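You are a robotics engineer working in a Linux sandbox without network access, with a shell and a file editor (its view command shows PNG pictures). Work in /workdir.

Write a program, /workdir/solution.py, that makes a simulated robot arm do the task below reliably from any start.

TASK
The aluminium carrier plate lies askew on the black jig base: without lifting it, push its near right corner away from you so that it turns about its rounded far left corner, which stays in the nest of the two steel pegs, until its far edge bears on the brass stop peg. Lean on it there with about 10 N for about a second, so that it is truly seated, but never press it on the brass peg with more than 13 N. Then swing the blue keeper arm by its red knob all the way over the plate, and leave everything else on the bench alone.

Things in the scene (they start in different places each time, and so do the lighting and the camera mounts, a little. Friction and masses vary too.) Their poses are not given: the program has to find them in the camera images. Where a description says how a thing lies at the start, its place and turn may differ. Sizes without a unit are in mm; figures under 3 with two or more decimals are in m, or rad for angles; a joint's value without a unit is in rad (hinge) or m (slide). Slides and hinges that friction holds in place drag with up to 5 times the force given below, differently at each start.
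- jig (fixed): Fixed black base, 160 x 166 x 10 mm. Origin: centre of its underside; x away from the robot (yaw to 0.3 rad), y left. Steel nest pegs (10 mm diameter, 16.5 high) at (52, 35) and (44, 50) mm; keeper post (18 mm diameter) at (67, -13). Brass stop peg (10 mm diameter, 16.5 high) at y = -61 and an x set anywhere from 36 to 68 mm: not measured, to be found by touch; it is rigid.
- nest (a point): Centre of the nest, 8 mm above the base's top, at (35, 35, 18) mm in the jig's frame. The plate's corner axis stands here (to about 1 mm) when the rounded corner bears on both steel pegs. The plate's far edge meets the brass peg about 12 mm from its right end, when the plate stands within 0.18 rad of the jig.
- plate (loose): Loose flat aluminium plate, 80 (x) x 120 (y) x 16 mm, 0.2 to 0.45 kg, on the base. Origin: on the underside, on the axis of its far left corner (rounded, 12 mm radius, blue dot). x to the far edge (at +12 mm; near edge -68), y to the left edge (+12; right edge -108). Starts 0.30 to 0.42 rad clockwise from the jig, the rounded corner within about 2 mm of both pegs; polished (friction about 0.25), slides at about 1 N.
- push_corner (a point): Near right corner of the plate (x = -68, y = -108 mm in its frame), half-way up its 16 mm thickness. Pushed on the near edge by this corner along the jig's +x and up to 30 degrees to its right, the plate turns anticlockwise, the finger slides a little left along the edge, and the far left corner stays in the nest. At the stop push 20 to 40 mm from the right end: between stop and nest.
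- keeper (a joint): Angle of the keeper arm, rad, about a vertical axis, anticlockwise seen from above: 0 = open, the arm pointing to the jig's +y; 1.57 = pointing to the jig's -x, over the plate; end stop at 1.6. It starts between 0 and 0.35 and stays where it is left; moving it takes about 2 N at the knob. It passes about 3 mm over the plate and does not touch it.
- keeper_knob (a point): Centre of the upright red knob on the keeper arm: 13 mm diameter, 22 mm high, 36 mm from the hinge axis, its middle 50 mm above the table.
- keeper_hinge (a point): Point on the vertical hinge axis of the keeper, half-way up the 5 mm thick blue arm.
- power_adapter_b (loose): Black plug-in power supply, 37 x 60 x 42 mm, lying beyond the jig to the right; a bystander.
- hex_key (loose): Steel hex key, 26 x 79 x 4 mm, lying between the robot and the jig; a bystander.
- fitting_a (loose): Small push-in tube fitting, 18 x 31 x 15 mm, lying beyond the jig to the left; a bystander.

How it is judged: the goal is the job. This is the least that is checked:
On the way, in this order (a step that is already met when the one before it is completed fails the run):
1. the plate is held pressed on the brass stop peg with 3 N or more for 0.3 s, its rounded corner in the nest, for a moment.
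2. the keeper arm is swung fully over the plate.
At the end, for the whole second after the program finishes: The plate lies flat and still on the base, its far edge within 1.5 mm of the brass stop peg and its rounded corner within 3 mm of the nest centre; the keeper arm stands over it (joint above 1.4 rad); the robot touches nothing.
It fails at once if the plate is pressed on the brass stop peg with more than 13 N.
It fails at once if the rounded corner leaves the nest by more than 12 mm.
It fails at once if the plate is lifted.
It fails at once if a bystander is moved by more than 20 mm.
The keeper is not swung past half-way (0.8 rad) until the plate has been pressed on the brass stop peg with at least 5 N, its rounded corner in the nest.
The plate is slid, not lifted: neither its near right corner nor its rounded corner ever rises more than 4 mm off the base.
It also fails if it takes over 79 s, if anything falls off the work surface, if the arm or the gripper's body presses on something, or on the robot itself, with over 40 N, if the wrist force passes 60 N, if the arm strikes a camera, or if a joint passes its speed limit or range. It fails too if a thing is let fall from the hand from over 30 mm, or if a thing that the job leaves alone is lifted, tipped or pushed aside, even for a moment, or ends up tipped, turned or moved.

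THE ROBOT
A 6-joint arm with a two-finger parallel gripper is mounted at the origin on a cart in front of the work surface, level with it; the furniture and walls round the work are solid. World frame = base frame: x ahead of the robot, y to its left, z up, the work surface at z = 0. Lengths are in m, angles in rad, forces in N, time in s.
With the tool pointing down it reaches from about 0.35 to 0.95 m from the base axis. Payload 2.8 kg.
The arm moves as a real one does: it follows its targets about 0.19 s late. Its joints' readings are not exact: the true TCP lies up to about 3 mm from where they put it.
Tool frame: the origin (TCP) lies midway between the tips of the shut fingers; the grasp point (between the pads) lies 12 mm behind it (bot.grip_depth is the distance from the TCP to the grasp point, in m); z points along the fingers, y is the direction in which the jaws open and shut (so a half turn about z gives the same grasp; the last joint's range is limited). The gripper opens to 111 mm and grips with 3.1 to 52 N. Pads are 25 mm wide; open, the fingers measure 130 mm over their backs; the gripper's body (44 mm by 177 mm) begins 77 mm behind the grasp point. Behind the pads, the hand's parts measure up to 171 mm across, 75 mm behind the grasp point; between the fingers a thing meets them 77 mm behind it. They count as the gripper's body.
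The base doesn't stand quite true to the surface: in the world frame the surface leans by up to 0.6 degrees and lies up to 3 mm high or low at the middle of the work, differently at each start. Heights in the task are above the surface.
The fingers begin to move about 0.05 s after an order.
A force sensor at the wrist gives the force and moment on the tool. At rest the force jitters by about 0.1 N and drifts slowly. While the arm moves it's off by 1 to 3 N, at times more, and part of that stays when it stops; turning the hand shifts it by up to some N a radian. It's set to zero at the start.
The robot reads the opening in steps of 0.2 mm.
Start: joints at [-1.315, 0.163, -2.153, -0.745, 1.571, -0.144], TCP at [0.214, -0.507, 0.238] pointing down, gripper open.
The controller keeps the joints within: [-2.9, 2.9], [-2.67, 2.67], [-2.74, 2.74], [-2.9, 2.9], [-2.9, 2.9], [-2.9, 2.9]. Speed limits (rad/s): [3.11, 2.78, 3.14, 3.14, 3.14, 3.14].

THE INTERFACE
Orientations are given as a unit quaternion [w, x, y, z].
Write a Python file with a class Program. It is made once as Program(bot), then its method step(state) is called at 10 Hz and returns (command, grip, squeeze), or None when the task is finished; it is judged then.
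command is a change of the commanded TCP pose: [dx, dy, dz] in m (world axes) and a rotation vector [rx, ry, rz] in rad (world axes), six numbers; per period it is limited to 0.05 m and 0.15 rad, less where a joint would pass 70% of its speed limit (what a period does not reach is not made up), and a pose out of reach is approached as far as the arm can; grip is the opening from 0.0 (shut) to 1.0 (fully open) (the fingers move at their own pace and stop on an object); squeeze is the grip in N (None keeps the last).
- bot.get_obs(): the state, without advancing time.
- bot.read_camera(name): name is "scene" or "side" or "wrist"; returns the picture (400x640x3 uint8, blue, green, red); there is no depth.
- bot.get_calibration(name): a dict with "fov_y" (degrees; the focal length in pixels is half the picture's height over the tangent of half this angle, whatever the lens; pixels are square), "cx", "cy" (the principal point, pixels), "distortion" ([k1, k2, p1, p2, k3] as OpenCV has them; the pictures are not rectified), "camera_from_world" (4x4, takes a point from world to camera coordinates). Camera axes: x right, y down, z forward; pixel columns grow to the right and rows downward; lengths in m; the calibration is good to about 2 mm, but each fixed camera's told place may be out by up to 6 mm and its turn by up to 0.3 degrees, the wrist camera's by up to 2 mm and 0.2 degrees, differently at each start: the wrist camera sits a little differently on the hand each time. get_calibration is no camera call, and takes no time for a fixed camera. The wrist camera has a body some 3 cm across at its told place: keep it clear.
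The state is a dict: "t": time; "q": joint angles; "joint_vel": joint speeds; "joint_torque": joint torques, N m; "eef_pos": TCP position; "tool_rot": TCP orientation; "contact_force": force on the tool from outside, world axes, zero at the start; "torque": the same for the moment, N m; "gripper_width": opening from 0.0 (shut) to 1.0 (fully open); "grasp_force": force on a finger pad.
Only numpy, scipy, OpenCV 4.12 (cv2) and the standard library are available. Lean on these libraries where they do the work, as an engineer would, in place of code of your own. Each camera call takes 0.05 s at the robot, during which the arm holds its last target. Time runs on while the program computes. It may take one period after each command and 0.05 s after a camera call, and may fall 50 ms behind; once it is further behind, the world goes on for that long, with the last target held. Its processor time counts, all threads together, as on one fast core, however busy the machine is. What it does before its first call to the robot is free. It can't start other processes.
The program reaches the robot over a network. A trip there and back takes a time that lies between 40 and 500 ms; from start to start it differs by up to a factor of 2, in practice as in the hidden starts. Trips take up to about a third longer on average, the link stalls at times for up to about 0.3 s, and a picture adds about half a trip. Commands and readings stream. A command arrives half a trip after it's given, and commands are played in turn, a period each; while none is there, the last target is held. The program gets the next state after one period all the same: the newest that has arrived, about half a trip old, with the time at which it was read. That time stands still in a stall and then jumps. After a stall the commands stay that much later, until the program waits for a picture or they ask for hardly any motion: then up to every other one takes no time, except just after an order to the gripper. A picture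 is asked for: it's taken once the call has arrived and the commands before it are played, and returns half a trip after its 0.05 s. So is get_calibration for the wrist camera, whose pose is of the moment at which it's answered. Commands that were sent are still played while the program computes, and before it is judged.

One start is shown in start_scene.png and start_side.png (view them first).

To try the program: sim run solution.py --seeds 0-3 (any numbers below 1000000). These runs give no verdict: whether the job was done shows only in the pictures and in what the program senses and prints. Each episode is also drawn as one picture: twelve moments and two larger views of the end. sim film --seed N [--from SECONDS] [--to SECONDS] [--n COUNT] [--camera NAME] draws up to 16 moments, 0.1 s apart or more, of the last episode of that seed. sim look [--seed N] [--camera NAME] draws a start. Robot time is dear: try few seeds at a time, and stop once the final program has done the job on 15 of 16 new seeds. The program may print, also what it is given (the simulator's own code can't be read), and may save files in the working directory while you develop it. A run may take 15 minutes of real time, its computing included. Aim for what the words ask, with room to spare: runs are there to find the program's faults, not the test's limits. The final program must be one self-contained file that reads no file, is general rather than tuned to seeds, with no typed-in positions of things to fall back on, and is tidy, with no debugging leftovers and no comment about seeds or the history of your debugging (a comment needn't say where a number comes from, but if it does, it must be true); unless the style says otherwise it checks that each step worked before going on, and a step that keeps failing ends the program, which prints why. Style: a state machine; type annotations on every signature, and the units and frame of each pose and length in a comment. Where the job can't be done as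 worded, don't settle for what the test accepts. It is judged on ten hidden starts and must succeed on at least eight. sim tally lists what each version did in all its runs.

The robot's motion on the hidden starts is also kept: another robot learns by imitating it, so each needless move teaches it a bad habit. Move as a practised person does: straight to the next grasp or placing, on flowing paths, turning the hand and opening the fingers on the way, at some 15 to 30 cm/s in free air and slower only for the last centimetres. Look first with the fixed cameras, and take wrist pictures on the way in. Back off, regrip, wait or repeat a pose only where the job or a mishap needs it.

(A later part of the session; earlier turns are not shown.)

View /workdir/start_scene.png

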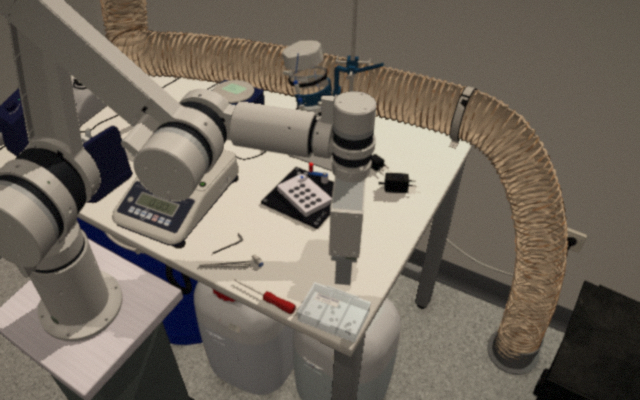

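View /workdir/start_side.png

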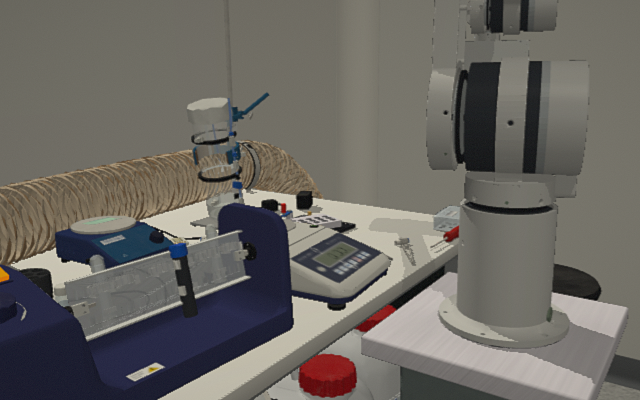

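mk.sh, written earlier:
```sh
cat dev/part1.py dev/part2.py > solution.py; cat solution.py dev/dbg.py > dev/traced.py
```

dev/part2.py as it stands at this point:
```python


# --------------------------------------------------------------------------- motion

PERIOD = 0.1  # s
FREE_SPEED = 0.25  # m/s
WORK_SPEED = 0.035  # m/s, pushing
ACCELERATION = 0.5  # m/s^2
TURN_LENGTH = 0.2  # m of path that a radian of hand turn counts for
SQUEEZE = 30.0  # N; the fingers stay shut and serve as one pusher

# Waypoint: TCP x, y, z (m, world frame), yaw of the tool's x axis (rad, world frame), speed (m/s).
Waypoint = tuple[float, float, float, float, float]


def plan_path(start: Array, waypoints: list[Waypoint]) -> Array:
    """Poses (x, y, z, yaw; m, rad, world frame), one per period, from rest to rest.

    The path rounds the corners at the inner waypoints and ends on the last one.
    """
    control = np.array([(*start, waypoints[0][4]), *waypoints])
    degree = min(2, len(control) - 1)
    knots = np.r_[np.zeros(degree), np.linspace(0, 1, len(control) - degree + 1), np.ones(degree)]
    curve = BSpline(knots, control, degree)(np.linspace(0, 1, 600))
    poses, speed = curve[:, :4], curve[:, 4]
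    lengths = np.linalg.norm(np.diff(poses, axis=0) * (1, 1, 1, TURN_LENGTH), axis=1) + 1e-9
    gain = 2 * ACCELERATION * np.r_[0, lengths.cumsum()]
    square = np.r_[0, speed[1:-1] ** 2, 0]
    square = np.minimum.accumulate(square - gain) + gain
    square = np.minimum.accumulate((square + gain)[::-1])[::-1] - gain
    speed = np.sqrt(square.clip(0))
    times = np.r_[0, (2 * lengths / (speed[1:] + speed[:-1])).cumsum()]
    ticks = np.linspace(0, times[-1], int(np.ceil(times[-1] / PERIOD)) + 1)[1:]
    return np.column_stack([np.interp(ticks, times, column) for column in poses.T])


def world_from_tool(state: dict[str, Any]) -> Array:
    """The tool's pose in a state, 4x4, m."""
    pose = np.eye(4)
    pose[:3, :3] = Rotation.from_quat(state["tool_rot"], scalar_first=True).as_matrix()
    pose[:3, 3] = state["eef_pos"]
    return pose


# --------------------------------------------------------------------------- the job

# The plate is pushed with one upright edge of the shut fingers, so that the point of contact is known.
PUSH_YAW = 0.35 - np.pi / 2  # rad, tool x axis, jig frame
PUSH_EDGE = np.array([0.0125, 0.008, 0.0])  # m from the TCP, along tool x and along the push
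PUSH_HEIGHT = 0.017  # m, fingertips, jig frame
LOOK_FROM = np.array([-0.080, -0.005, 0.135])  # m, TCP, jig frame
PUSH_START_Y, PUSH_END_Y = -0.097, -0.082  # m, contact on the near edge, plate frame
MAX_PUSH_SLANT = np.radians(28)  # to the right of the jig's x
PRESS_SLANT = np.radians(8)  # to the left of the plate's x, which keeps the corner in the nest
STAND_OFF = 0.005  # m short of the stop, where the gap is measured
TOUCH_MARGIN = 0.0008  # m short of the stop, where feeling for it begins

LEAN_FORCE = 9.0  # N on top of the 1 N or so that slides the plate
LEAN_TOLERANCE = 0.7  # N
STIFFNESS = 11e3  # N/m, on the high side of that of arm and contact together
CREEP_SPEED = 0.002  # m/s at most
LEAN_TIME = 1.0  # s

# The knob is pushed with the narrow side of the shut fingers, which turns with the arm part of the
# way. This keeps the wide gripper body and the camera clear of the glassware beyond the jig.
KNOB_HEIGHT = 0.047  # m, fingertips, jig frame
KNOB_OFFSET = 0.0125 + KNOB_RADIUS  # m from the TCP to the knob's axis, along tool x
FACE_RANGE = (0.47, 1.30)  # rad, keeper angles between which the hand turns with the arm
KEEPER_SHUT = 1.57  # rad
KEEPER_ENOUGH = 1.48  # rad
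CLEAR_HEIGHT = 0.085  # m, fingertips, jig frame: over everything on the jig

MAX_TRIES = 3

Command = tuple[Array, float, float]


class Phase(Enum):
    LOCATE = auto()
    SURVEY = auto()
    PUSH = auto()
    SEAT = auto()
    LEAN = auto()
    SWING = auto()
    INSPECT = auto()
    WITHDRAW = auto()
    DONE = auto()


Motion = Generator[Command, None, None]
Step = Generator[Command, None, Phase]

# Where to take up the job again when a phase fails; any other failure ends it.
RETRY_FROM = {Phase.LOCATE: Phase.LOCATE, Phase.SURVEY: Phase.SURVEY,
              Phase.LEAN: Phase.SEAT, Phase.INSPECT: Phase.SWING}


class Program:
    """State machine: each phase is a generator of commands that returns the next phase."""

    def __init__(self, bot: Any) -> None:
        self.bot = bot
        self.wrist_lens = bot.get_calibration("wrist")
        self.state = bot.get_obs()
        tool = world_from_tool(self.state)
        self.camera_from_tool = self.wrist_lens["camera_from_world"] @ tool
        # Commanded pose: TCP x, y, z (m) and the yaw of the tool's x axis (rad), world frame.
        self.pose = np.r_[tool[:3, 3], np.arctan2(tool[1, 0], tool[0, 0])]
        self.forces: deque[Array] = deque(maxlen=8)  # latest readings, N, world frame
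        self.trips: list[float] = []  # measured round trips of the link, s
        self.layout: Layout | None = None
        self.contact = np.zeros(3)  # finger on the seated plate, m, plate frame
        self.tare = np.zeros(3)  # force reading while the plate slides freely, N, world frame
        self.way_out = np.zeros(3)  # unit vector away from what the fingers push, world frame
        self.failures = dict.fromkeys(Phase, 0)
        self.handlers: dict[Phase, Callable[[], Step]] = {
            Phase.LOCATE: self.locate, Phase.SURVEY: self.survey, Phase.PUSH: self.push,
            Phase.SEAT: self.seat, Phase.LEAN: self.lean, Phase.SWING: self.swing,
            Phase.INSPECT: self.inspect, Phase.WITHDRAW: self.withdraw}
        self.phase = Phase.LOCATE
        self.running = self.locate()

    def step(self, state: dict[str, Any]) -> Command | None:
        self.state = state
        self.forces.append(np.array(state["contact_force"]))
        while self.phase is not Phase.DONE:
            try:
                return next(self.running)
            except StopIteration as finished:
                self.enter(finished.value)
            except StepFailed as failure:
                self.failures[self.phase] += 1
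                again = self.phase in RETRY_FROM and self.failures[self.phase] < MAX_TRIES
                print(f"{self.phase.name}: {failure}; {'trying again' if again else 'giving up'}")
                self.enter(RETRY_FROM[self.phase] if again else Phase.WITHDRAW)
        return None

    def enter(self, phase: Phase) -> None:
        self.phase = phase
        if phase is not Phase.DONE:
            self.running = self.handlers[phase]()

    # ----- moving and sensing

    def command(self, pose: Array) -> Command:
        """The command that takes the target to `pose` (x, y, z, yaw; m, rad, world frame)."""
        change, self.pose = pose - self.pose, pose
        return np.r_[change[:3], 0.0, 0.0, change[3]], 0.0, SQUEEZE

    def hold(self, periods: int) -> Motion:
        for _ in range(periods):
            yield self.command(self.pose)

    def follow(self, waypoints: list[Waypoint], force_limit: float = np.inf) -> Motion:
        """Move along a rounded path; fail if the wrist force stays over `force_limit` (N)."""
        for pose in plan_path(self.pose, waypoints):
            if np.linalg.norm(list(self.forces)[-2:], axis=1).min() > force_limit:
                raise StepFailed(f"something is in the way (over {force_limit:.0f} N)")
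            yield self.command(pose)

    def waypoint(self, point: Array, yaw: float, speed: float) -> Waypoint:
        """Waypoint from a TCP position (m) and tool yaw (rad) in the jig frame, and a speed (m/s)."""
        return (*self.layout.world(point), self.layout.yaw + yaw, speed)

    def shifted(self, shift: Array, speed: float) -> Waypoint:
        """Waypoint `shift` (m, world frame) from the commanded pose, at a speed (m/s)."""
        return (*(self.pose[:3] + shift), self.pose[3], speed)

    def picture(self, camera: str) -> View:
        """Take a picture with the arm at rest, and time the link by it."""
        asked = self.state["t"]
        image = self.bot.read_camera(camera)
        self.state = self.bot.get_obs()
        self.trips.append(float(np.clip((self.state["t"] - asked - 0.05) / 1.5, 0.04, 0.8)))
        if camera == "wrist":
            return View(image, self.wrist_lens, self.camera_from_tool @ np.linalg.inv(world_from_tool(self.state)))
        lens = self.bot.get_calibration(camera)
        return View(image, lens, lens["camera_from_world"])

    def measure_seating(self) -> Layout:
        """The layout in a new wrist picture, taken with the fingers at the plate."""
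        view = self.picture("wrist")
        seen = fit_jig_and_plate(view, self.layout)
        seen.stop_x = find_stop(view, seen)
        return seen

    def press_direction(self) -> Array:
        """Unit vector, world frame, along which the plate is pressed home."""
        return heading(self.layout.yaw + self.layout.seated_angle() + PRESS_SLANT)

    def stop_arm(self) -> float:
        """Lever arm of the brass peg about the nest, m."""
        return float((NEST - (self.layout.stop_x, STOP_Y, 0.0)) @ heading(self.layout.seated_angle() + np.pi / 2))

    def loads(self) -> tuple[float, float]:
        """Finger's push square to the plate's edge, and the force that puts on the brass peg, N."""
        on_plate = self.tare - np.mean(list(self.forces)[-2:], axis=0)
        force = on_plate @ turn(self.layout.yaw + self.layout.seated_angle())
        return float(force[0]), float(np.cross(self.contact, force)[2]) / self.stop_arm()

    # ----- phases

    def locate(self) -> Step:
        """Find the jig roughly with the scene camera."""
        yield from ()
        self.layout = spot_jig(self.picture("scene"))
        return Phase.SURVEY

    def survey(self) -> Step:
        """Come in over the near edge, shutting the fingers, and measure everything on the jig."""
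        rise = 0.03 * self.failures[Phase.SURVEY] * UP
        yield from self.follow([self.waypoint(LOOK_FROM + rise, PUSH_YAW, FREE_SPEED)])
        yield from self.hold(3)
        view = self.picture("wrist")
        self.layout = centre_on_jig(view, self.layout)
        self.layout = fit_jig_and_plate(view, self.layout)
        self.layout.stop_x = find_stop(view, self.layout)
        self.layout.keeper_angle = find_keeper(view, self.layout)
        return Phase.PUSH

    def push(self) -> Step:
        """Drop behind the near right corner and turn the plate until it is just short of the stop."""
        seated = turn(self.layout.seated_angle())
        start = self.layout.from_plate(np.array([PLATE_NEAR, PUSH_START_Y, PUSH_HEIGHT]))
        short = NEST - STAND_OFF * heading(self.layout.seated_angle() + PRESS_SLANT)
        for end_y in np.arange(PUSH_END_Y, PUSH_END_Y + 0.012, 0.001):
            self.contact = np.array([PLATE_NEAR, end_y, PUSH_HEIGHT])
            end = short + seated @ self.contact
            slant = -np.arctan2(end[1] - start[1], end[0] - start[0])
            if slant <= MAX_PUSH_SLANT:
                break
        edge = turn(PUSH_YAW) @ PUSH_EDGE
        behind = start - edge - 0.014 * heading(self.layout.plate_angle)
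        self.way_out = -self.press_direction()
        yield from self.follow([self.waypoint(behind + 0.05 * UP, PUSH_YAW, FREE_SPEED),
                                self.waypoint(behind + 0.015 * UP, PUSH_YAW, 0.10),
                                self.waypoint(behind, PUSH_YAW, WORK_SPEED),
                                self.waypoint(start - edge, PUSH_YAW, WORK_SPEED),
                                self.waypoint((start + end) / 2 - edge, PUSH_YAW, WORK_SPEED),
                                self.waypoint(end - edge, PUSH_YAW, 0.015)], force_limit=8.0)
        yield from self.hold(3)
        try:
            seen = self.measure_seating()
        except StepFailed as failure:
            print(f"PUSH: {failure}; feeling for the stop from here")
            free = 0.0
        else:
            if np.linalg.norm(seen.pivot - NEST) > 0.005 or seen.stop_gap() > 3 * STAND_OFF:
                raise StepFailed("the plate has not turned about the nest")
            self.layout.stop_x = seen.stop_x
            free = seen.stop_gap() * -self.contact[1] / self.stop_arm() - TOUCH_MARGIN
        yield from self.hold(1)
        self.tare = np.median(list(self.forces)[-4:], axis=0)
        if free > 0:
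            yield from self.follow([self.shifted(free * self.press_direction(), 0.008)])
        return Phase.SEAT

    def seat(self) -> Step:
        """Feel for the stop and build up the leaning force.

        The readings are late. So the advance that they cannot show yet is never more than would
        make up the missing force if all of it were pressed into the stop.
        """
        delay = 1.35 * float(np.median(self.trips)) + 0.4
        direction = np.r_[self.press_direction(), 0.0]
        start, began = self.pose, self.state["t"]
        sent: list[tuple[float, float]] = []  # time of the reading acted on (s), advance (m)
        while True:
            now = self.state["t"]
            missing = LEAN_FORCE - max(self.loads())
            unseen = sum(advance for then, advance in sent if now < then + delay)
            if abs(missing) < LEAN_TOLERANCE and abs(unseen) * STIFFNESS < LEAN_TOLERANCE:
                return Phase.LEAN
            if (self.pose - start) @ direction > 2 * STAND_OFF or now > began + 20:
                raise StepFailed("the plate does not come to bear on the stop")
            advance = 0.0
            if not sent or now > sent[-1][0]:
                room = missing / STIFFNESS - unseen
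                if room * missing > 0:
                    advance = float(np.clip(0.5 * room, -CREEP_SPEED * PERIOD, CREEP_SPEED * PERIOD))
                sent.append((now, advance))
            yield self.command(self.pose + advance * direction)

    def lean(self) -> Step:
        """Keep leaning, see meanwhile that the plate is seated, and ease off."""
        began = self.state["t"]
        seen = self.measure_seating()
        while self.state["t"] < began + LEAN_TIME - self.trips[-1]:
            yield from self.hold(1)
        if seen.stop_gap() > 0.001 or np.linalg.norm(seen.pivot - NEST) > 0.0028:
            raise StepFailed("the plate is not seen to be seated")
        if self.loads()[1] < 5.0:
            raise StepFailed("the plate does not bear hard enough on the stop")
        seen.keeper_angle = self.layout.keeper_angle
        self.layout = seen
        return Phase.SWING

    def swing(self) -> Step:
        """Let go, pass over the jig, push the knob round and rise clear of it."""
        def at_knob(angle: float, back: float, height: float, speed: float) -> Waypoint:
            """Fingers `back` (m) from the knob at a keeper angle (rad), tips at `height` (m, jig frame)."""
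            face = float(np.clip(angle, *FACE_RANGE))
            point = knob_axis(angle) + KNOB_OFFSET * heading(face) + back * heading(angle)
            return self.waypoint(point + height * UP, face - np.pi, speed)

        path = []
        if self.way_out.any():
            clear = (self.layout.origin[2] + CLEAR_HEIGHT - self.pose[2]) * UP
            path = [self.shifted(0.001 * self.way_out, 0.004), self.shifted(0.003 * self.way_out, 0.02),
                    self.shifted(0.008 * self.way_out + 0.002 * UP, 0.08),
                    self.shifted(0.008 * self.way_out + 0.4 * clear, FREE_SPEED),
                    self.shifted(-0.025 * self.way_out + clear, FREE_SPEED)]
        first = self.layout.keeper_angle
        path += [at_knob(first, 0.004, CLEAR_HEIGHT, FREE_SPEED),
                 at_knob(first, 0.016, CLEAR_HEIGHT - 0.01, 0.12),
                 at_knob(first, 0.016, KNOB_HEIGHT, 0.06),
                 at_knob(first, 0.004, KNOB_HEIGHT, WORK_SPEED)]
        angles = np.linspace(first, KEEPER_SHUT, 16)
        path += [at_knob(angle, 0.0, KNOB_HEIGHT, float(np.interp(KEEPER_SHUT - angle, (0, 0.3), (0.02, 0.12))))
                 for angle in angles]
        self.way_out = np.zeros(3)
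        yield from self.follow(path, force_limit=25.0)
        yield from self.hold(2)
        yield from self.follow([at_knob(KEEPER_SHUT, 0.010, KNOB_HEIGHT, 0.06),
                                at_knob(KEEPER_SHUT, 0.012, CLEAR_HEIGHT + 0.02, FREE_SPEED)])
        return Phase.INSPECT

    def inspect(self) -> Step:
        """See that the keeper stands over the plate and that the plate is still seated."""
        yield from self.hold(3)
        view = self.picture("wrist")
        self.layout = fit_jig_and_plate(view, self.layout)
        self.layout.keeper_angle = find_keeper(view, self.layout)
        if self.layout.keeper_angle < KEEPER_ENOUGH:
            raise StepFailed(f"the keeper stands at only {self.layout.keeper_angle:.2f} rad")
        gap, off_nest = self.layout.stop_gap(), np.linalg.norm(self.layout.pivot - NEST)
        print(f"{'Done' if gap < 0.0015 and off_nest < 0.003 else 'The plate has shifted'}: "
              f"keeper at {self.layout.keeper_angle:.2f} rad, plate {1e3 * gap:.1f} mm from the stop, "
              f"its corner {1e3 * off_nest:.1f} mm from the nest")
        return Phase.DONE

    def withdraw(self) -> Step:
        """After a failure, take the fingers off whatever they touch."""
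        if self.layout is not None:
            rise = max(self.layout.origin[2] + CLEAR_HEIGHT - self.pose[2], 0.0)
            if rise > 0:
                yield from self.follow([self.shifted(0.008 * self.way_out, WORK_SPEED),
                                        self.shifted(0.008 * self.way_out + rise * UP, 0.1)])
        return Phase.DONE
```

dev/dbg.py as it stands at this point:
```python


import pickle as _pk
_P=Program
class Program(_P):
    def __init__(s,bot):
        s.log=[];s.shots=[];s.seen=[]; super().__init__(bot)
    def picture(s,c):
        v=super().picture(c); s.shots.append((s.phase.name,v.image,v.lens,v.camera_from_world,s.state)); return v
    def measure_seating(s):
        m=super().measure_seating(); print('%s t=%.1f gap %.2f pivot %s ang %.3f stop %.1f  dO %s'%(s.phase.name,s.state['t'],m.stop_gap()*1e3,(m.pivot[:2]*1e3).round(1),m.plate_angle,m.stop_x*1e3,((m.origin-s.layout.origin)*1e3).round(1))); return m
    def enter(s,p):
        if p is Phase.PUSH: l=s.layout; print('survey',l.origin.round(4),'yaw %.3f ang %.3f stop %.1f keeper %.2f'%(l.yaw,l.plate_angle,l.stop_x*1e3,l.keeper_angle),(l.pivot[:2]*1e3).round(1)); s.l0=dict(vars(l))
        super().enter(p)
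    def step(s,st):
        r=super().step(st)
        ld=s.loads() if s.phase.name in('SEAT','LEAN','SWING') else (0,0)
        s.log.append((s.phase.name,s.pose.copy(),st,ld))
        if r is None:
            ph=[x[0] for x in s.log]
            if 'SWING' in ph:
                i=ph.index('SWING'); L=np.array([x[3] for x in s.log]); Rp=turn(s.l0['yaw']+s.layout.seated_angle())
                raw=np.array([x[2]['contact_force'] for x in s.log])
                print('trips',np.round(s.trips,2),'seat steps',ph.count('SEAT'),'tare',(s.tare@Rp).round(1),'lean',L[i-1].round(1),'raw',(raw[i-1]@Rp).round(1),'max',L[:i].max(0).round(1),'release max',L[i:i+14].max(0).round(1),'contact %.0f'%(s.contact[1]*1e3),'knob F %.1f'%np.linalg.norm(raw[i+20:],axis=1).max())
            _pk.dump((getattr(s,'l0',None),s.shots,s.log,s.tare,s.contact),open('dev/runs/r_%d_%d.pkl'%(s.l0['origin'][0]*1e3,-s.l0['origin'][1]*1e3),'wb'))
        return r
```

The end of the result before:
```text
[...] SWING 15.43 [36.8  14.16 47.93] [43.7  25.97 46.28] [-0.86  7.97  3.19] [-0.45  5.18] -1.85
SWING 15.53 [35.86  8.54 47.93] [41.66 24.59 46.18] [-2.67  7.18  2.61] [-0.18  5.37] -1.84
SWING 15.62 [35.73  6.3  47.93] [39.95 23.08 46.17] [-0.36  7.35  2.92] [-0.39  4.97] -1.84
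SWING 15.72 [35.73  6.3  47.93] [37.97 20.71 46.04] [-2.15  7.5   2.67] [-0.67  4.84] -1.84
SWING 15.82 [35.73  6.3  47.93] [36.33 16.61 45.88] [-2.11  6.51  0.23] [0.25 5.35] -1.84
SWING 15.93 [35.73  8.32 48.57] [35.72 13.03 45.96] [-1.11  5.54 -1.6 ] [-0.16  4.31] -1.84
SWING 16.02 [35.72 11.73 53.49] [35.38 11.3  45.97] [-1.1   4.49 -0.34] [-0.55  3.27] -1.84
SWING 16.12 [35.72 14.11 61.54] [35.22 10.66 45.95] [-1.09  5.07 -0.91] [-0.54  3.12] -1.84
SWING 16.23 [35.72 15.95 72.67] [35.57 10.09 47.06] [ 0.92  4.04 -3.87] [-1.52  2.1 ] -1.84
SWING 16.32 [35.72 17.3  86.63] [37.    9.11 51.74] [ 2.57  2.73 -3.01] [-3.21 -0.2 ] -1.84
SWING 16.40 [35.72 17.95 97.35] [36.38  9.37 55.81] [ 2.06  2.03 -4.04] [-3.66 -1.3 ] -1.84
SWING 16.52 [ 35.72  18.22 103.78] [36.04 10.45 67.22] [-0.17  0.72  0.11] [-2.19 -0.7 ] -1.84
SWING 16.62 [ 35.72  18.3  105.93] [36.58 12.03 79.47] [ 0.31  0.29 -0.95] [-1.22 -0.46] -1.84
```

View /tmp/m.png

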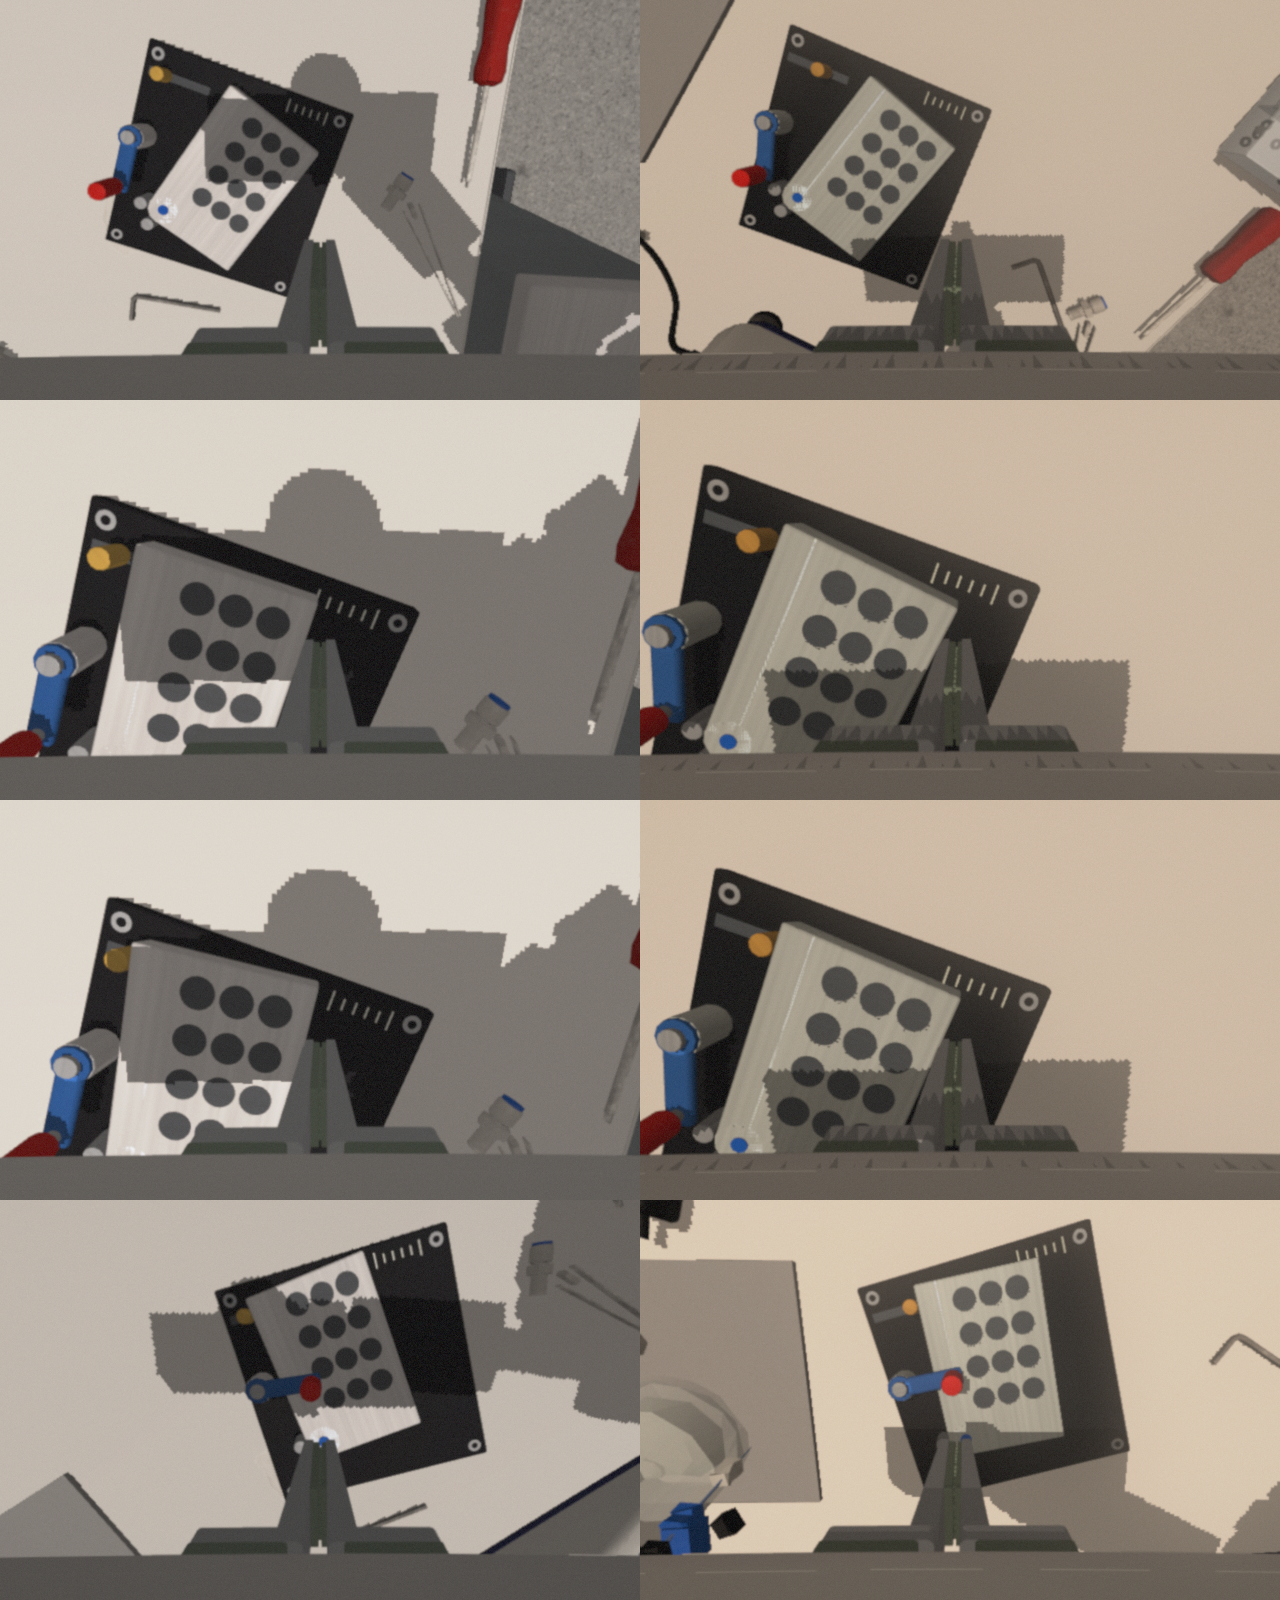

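```bash
cd /workdir; python3 - <<'E'
s=open('dev/part2.py').read()
def rep(a,b):
    global s
    assert s.count(a)==1,a
    s=s.replace(a,b)
def between(a,b,new):
    global s
    i=s.index(a);j=s.index(b,i); s=s[:i]+new+s[j:]
rep("TURN_LENGTH = 0.2  # m of path that a radian of hand turn counts for","TURN_RATE = 1.35  # rad/s at most")
between("    poses, speed = curve","    gain = 2",'''    poses = curve[:, :4]
    lengths = np.linalg.norm(np.diff(poses[:, :3], axis=0), axis=1) + 1e-9
    speed = np.minimum(curve[1:, 4], TURN_RATE * lengths / (np.abs(np.diff(poses[:, 3])) + 1e-12))
''')
rep("speed[1:-1] ** 2","speed[:-1] ** 2")
rep("PRESS_SLANT = np.radians(8)  # to the left of the plate's x, which keeps the corner in the nest\n","")
rep("TOUCH_MARGIN = 0.0008","TOUCH_MARGIN = 0.0005")
between("LEAN_FORCE = ","# The knob is pushed",'''LEAN_FORCE = 9.4  # N square to the edge, on top of the 1 N or so that slides the plate
SIDE_FORCE = 0.3  # N along the edge towards the nest; more would take load off the stop
LEAN_TOLERANCE = 0.7  # N
LEAST_STOP_FORCE = 6.0  # N on the brass peg
STIFFNESS = 12e3  # N/m, on the high side of that of arm and contact together
CREEP_SPEED = 0.002  # m/s at most
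LEAN_TIME = 1.0  # s
RESPONSE_TIME = 0.4  # s from a small change of target to that of the force, without the link

''')
rep("FACE_RANGE = (0.47, 1.30)","FACE_RANGE = (0.30, 1.40)")
between("    def press_direction","    def stop_arm",'''    def seated_axes(self) -> Array:
        """Rotation from the seated plate's frame to the world frame."""
        return turn(self.layout.yaw + self.layout.seated_angle())

''')
between("    def loads","    # ----- phases",'''    def loads(self) -> tuple[float, float, float]:
        """Finger's force on the plate (x and y, plate frame) and the force that puts on the brass peg, N."""
        force = (self.tare - np.mean(list(self.forces)[-2:], axis=0)) @ self.seated_axes()
        return float(force[0]), float(force[1]), float(np.cross(self.contact, force)[2]) / self.stop_arm()

''')
rep("short = NEST - STAND_OFF * heading(self.layout.seated_angle() + PRESS_SLANT)","short = NEST - STAND_OFF * seated[:, 0]")
rep("-self.press_direction()","-self.seated_axes()[:, 0]")
rep("free * self.press_direction(), 0.008","-free * self.way_out, 0.010")
rep("            self.layout.stop_x = seen.stop_x\n","            seen.stop_x = min(seen.stop_x, self.layout.stop_x)  # the more cautious of the two\n")
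between("        delay = 1.35","    def swing",'''        delay = 1.35 * float(np.median(self.trips)) + RESPONSE_TIME
        axes = self.seated_axes()[:, :2]
        start, began = self.pose, self.state["t"]
        # Time of the reading acted on (s) and advance (m, plate frame), first the end of the push.
        sent = [(began, np.array([LEAN_FORCE / STIFFNESS, 0.0]))]
        while True:
            now = self.state["t"]
            square, side, on_stop = self.loads()
            missing = np.array([LEAN_FORCE - max(square, on_stop), SIDE_FORCE - side])
            unseen = sum((advance for then, advance in sent if now < then + delay), np.zeros(2))
            if (abs(missing[0]) < LEAN_TOLERANCE and abs(unseen[0]) * STIFFNESS < 2 * LEAN_TOLERANCE
                    and on_stop > LEAST_STOP_FORCE):
                return Phase.LEAN
            if np.linalg.norm(self.pose - start) > 3 * STAND_OFF or now > began + 25:
                raise StepFailed("the plate does not come to bear on the stop")
            advance = np.zeros(2)
            if now > sent[-1][0]:
                room = missing / STIFFNESS - unseen
                advance = (0.5 * room * (room * missing > 0)).clip(-CREEP_SPEED * PERIOD, CREEP_SPEED * PERIOD)
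                sent.append((now, advance))
            yield self.command(self.pose + np.r_[axes @ advance, 0.0])

    def lean(self) -> Step:
        """Keep leaning, and see meanwhile that the plate is seated."""
        until = self.state["t"] + LEAN_TIME - RESPONSE_TIME - float(np.median(self.trips))
        seen = self.measure_seating()
        yield from self.hold(1)
        while self.state["t"] < until:
            yield from self.hold(1)
        if seen.stop_gap() > 0.0012 or np.linalg.norm(seen.pivot - NEST) > 0.003:
            raise StepFailed("the plate is not seen to be seated")
        if self.loads()[2] < LEAST_STOP_FORCE - LEAN_TOLERANCE:
            raise StepFailed("the plate does not bear hard enough on the stop")
        self.layout = seen
        return Phase.SWING

''')
between("        path = []\n","        return Phase.INSPECT",'''        path = []
        if self.way_out.any():
            # The arm takes half a second to unload; rising sooner would drag the plate's edge up.
            clear = (self.layout.origin[2] + CLEAR_HEIGHT - self.pose[2]) * UP
            path = [self.shifted(0.005 * self.way_out, 0.02), self.shifted(0.010 * self.way_out, 0.02),
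                    self.shifted(0.013 * self.way_out + 0.002 * UP, 0.08),
                    self.shifted(0.012 * self.way_out + 0.4 * clear, FREE_SPEED),
                    self.shifted(-0.025 * self.way_out + clear, FREE_SPEED)]
        first, last = self.layout.keeper_angle, self.swing_to
        path += [at_knob(first, 0.000, CLEAR_HEIGHT, FREE_SPEED),
                 at_knob(first, 0.015, CLEAR_HEIGHT - 0.01, 0.12),
                 at_knob(first, 0.015, KNOB_HEIGHT, 0.05),
                 at_knob(first, 0.007, KNOB_HEIGHT, 0.025)]
        for angle in np.linspace(first, last, 16):
            speed = np.interp(min(angle - first + 0.1, last - angle), (0.05, 0.35), (0.015, 0.05))
            path.append(at_knob(angle, 0.0, KNOB_HEIGHT, float(speed)))
        self.way_out = np.zeros(3)
        yield from self.follow(path, force_limit=25.0)
        yield from self.hold(3)
        yield from self.follow([at_knob(last, 0.005, KNOB_HEIGHT, 0.025),
                                at_knob(last, 0.011, KNOB_HEIGHT, 0.03),
                                at_knob(last, 0.014, KNOB_HEIGHT + 0.01, 0.15),
                                at_knob(last, 0.014, CLEAR_HEIGHT + 0.02, FREE_SPEED)])
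''')
rep("        self.failures = dict","        self.swing_to = KEEPER_SHUT  # rad\n        self.failures = dict")
rep("KEEPER_ENOUGH:\n","KEEPER_ENOUGH:\n            self.swing_to += min(KEEPER_SHUT - self.layout.keeper_angle, 0.1)\n")
open('dev/part2.py','w').write(s)
d=open('dev/dbg.py').read().replace("else (0,0)","else (0,0,0)").replace("'knob F %.1f'%np.linalg.norm(raw[i+20:],axis=1).max()","'knob F %.1f'%np.linalg.norm(raw[i+20:],axis=1).max(),'minFz %.1f'%raw[i-30:i+14,2].min(),'q6 %.2f'%max(x[2]['q'][5] for x in s.log)")
open('dev/dbg.py','w').write(d)
E
sh dev/mk.sh; sim run dev/traced.py --seeds 0-4
```

```text
seed 0: ran (20.15 s, 0.32 s of it while the program computed)
  peaks (forces smoothed over 0.04 s; joint_speed as a share of its limit): {'wrist_N': 12.17, 'joint_speed': 0.48}
  printed:
    survey [ 0.416  -0.2438  0.001 ] yaw -0.296 ang -0.321 stop 62.7 keeper -0.01 [35. 35.]
    PUSH t=5.8 gap 8.28 pivot [35.6 35.5] ang 0.020 stop 62.9  dO [0.3 0.9 0.6]
    LEAN t=11.9 gap -0.10 pivot [35.8 35.4] ang 0.101 stop 62.6  dO [-0.1  1.   0.9]
    Done: keeper at 1.53 rad, plate 0.7 mm from the stop, its corner 0.4 mm from the nest
    trips [0.08 0.09 0.09 0.12 0.09] seat steps 50 tare [-1.1 -0.1 -0. ] lean [9.9 3.6 5.5] raw [-11.1  -3.7   3.4] max [9.9 3.6 6.7] release max [10.   3.6  5.6] contact -79 knob F 8.3 minFz -0.9 q6 2.55
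seed 1: ran (17.3 s, 0.27 s of it while the program computed)
  peaks (forces smoothed over 0.04 s; joint_speed as a share of its limit): {'wrist_N': 11.16, 'joint_speed': 0.49}
  printed:
    survey [ 0.506  -0.2228 -0.003 ] yaw 0.264 ang -0.328 stop 47.0 keeper 0.16 [35.1 35.2]
    PUSH t=5.2 gap 5.71 pivot [36.4 35.6] ang -0.124 stop 47.3  dO [-0.4  0.7  1. ]
    LEAN t=9.2 gap 0.11 pivot [36.2 35.7] ang -0.066 stop 47.0  dO [-0.3  0.9  0.7]
    Done: keeper at 1.56 rad, plate 0.8 mm from the stop, its corner 0.7 mm from the nest
    trips [0.08 0.08 0.08 0.08 0.08] seat steps 31 tare [-1.5 -0.4  0.3] lean [ 8.7 -0.7  8. ] raw [-10.2   0.3   3.6] max [8.9 2.1 8.1] release max [8.8 1.4 8.1] contact -82 knob F 5.6 minFz -1.8 q6 2.16
seed 2: ran (24.43 s, 0.36 s of it while the program computed)
  peaks (forces smoothed over 0.04 s; joint_speed as a share of its limit): {'wrist_N': 15.69, 'joint_speed': 0.47}
  printed:
    survey [ 0.4885 -0.273  -0.0039] yaw -0.252 ang -0.353 stop 55.9 keeper 0.03 [34.5 34.6]
    PUSH t=5.8 gap 8.21 pivot [35.8 35.4] ang -0.052 stop 56.0  dO [0.6 1.3 0.8]
    LEAN t=12.4 gap 0.06 pivot [35.9 35.3] ang 0.030 stop 55.9  dO [0.4 1.4 0.9]
    INSPECT: the keeper stands at only 1.39 rad; trying again
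    Done: keeper at 1.63 rad, plate 0.7 mm from the stop, its corner 0.4 mm from the nest
    trips [0.08 0.09 0.09 0.11 0.25 0.09] seat steps 55 tare [-1.5 -0.4  0.3] lean [9.9 3.3 5.9] raw [-11.3  -3.7   5.6] max [9.9 3.3 7.3] release max [9.9 3.4 5.9] contact -80 knob F 16.0 minFz -2.1 q6 2.54
seed 3: ran (17.22 s, 0.3 s of it while the program computed)
  peaks (forces smoothed over 0.04 s; joint_speed as a share of its limit): {'wrist_N': 11.97, 'joint_speed': 0.48}
  printed:
    survey [ 0.5269 -0.3315 -0.0036] yaw 0.045 ang -0.374 stop 39.2 keeper 0.18 [34.2 35.2]
    PUSH t=4.9 gap 6.02 pivot [35.3 35.4] ang -0.200 stop 39.2  dO [-0.3  1.   0.8]
    LEAN t=9.1 gap 0.10 pivot [35.3 35.4] ang -0.139 stop 39.1  dO [-0.4  1.1  0.7]
    Done: keeper at 1.50 rad, plate 0.7 mm from the stop, its corner 0.5 mm from the nest
    trips [0.08 0.09 0.08 0.13 0.09] seat steps 33 tare [-1.6 -0.4 -0.2] lean [ 9.  -0.2  7.9] raw [-10.7  -0.1   5.7] max [9.  0.5 7.9] release max [9.1 1.  8.1] contact -82 knob F 9.7 minFz -1.3 q6 2.23
seed 4: ran (17.91 s, 0.23 s of it while the program computed)
  peaks (forces smoothed over 0.04 s; joint_speed as a share of its limit): {'wrist_N': 10.9, 'joint_speed': 0.48}
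  printed:
    survey [ 0.4833 -0.348  -0.0014] yaw -0.255 ang -0.311 stop 56.3 keeper 0.14 [34.7 35.5]
    PUSH t=5.3 gap 6.62 pivot [35.9 35.7] ang -0.031 stop 56.5  dO [0.2 1.  0.9]
    LEAN t=9.7 gap 0.19 pivot [35.9 35.7] ang 0.034 stop 56.3  dO [0.  1.1 0.8]
    Done: keeper at 1.49 rad, plate 0.9 mm from the stop, its corner 0.6 mm from the nest
    trips [0.07 0.07 0.08 0.08 0.07] seat steps 35 tare [-0.9  0.3 -0. ] lean [ 8.8 -0.3  7.5] raw [-9.7  0.6  4.2] max [8.8 2.  7.5] release max [9.  1.  7.5] contact -81 knob F 13.2 minFz -1.6 q6 2.44
seed 0 drawn, picture: /workdir/pics/film_12_0.png
seed 1 drawn, picture: /workdir/pics/film_12_1.png
seed 2 drawn, picture: /workdir/pics/film_12_2.png
seed 3 drawn, picture: /workdir/pics/film_12_3.png
seed 4 drawn, picture: /workdir/pics/film_12_4.png
5 run
```

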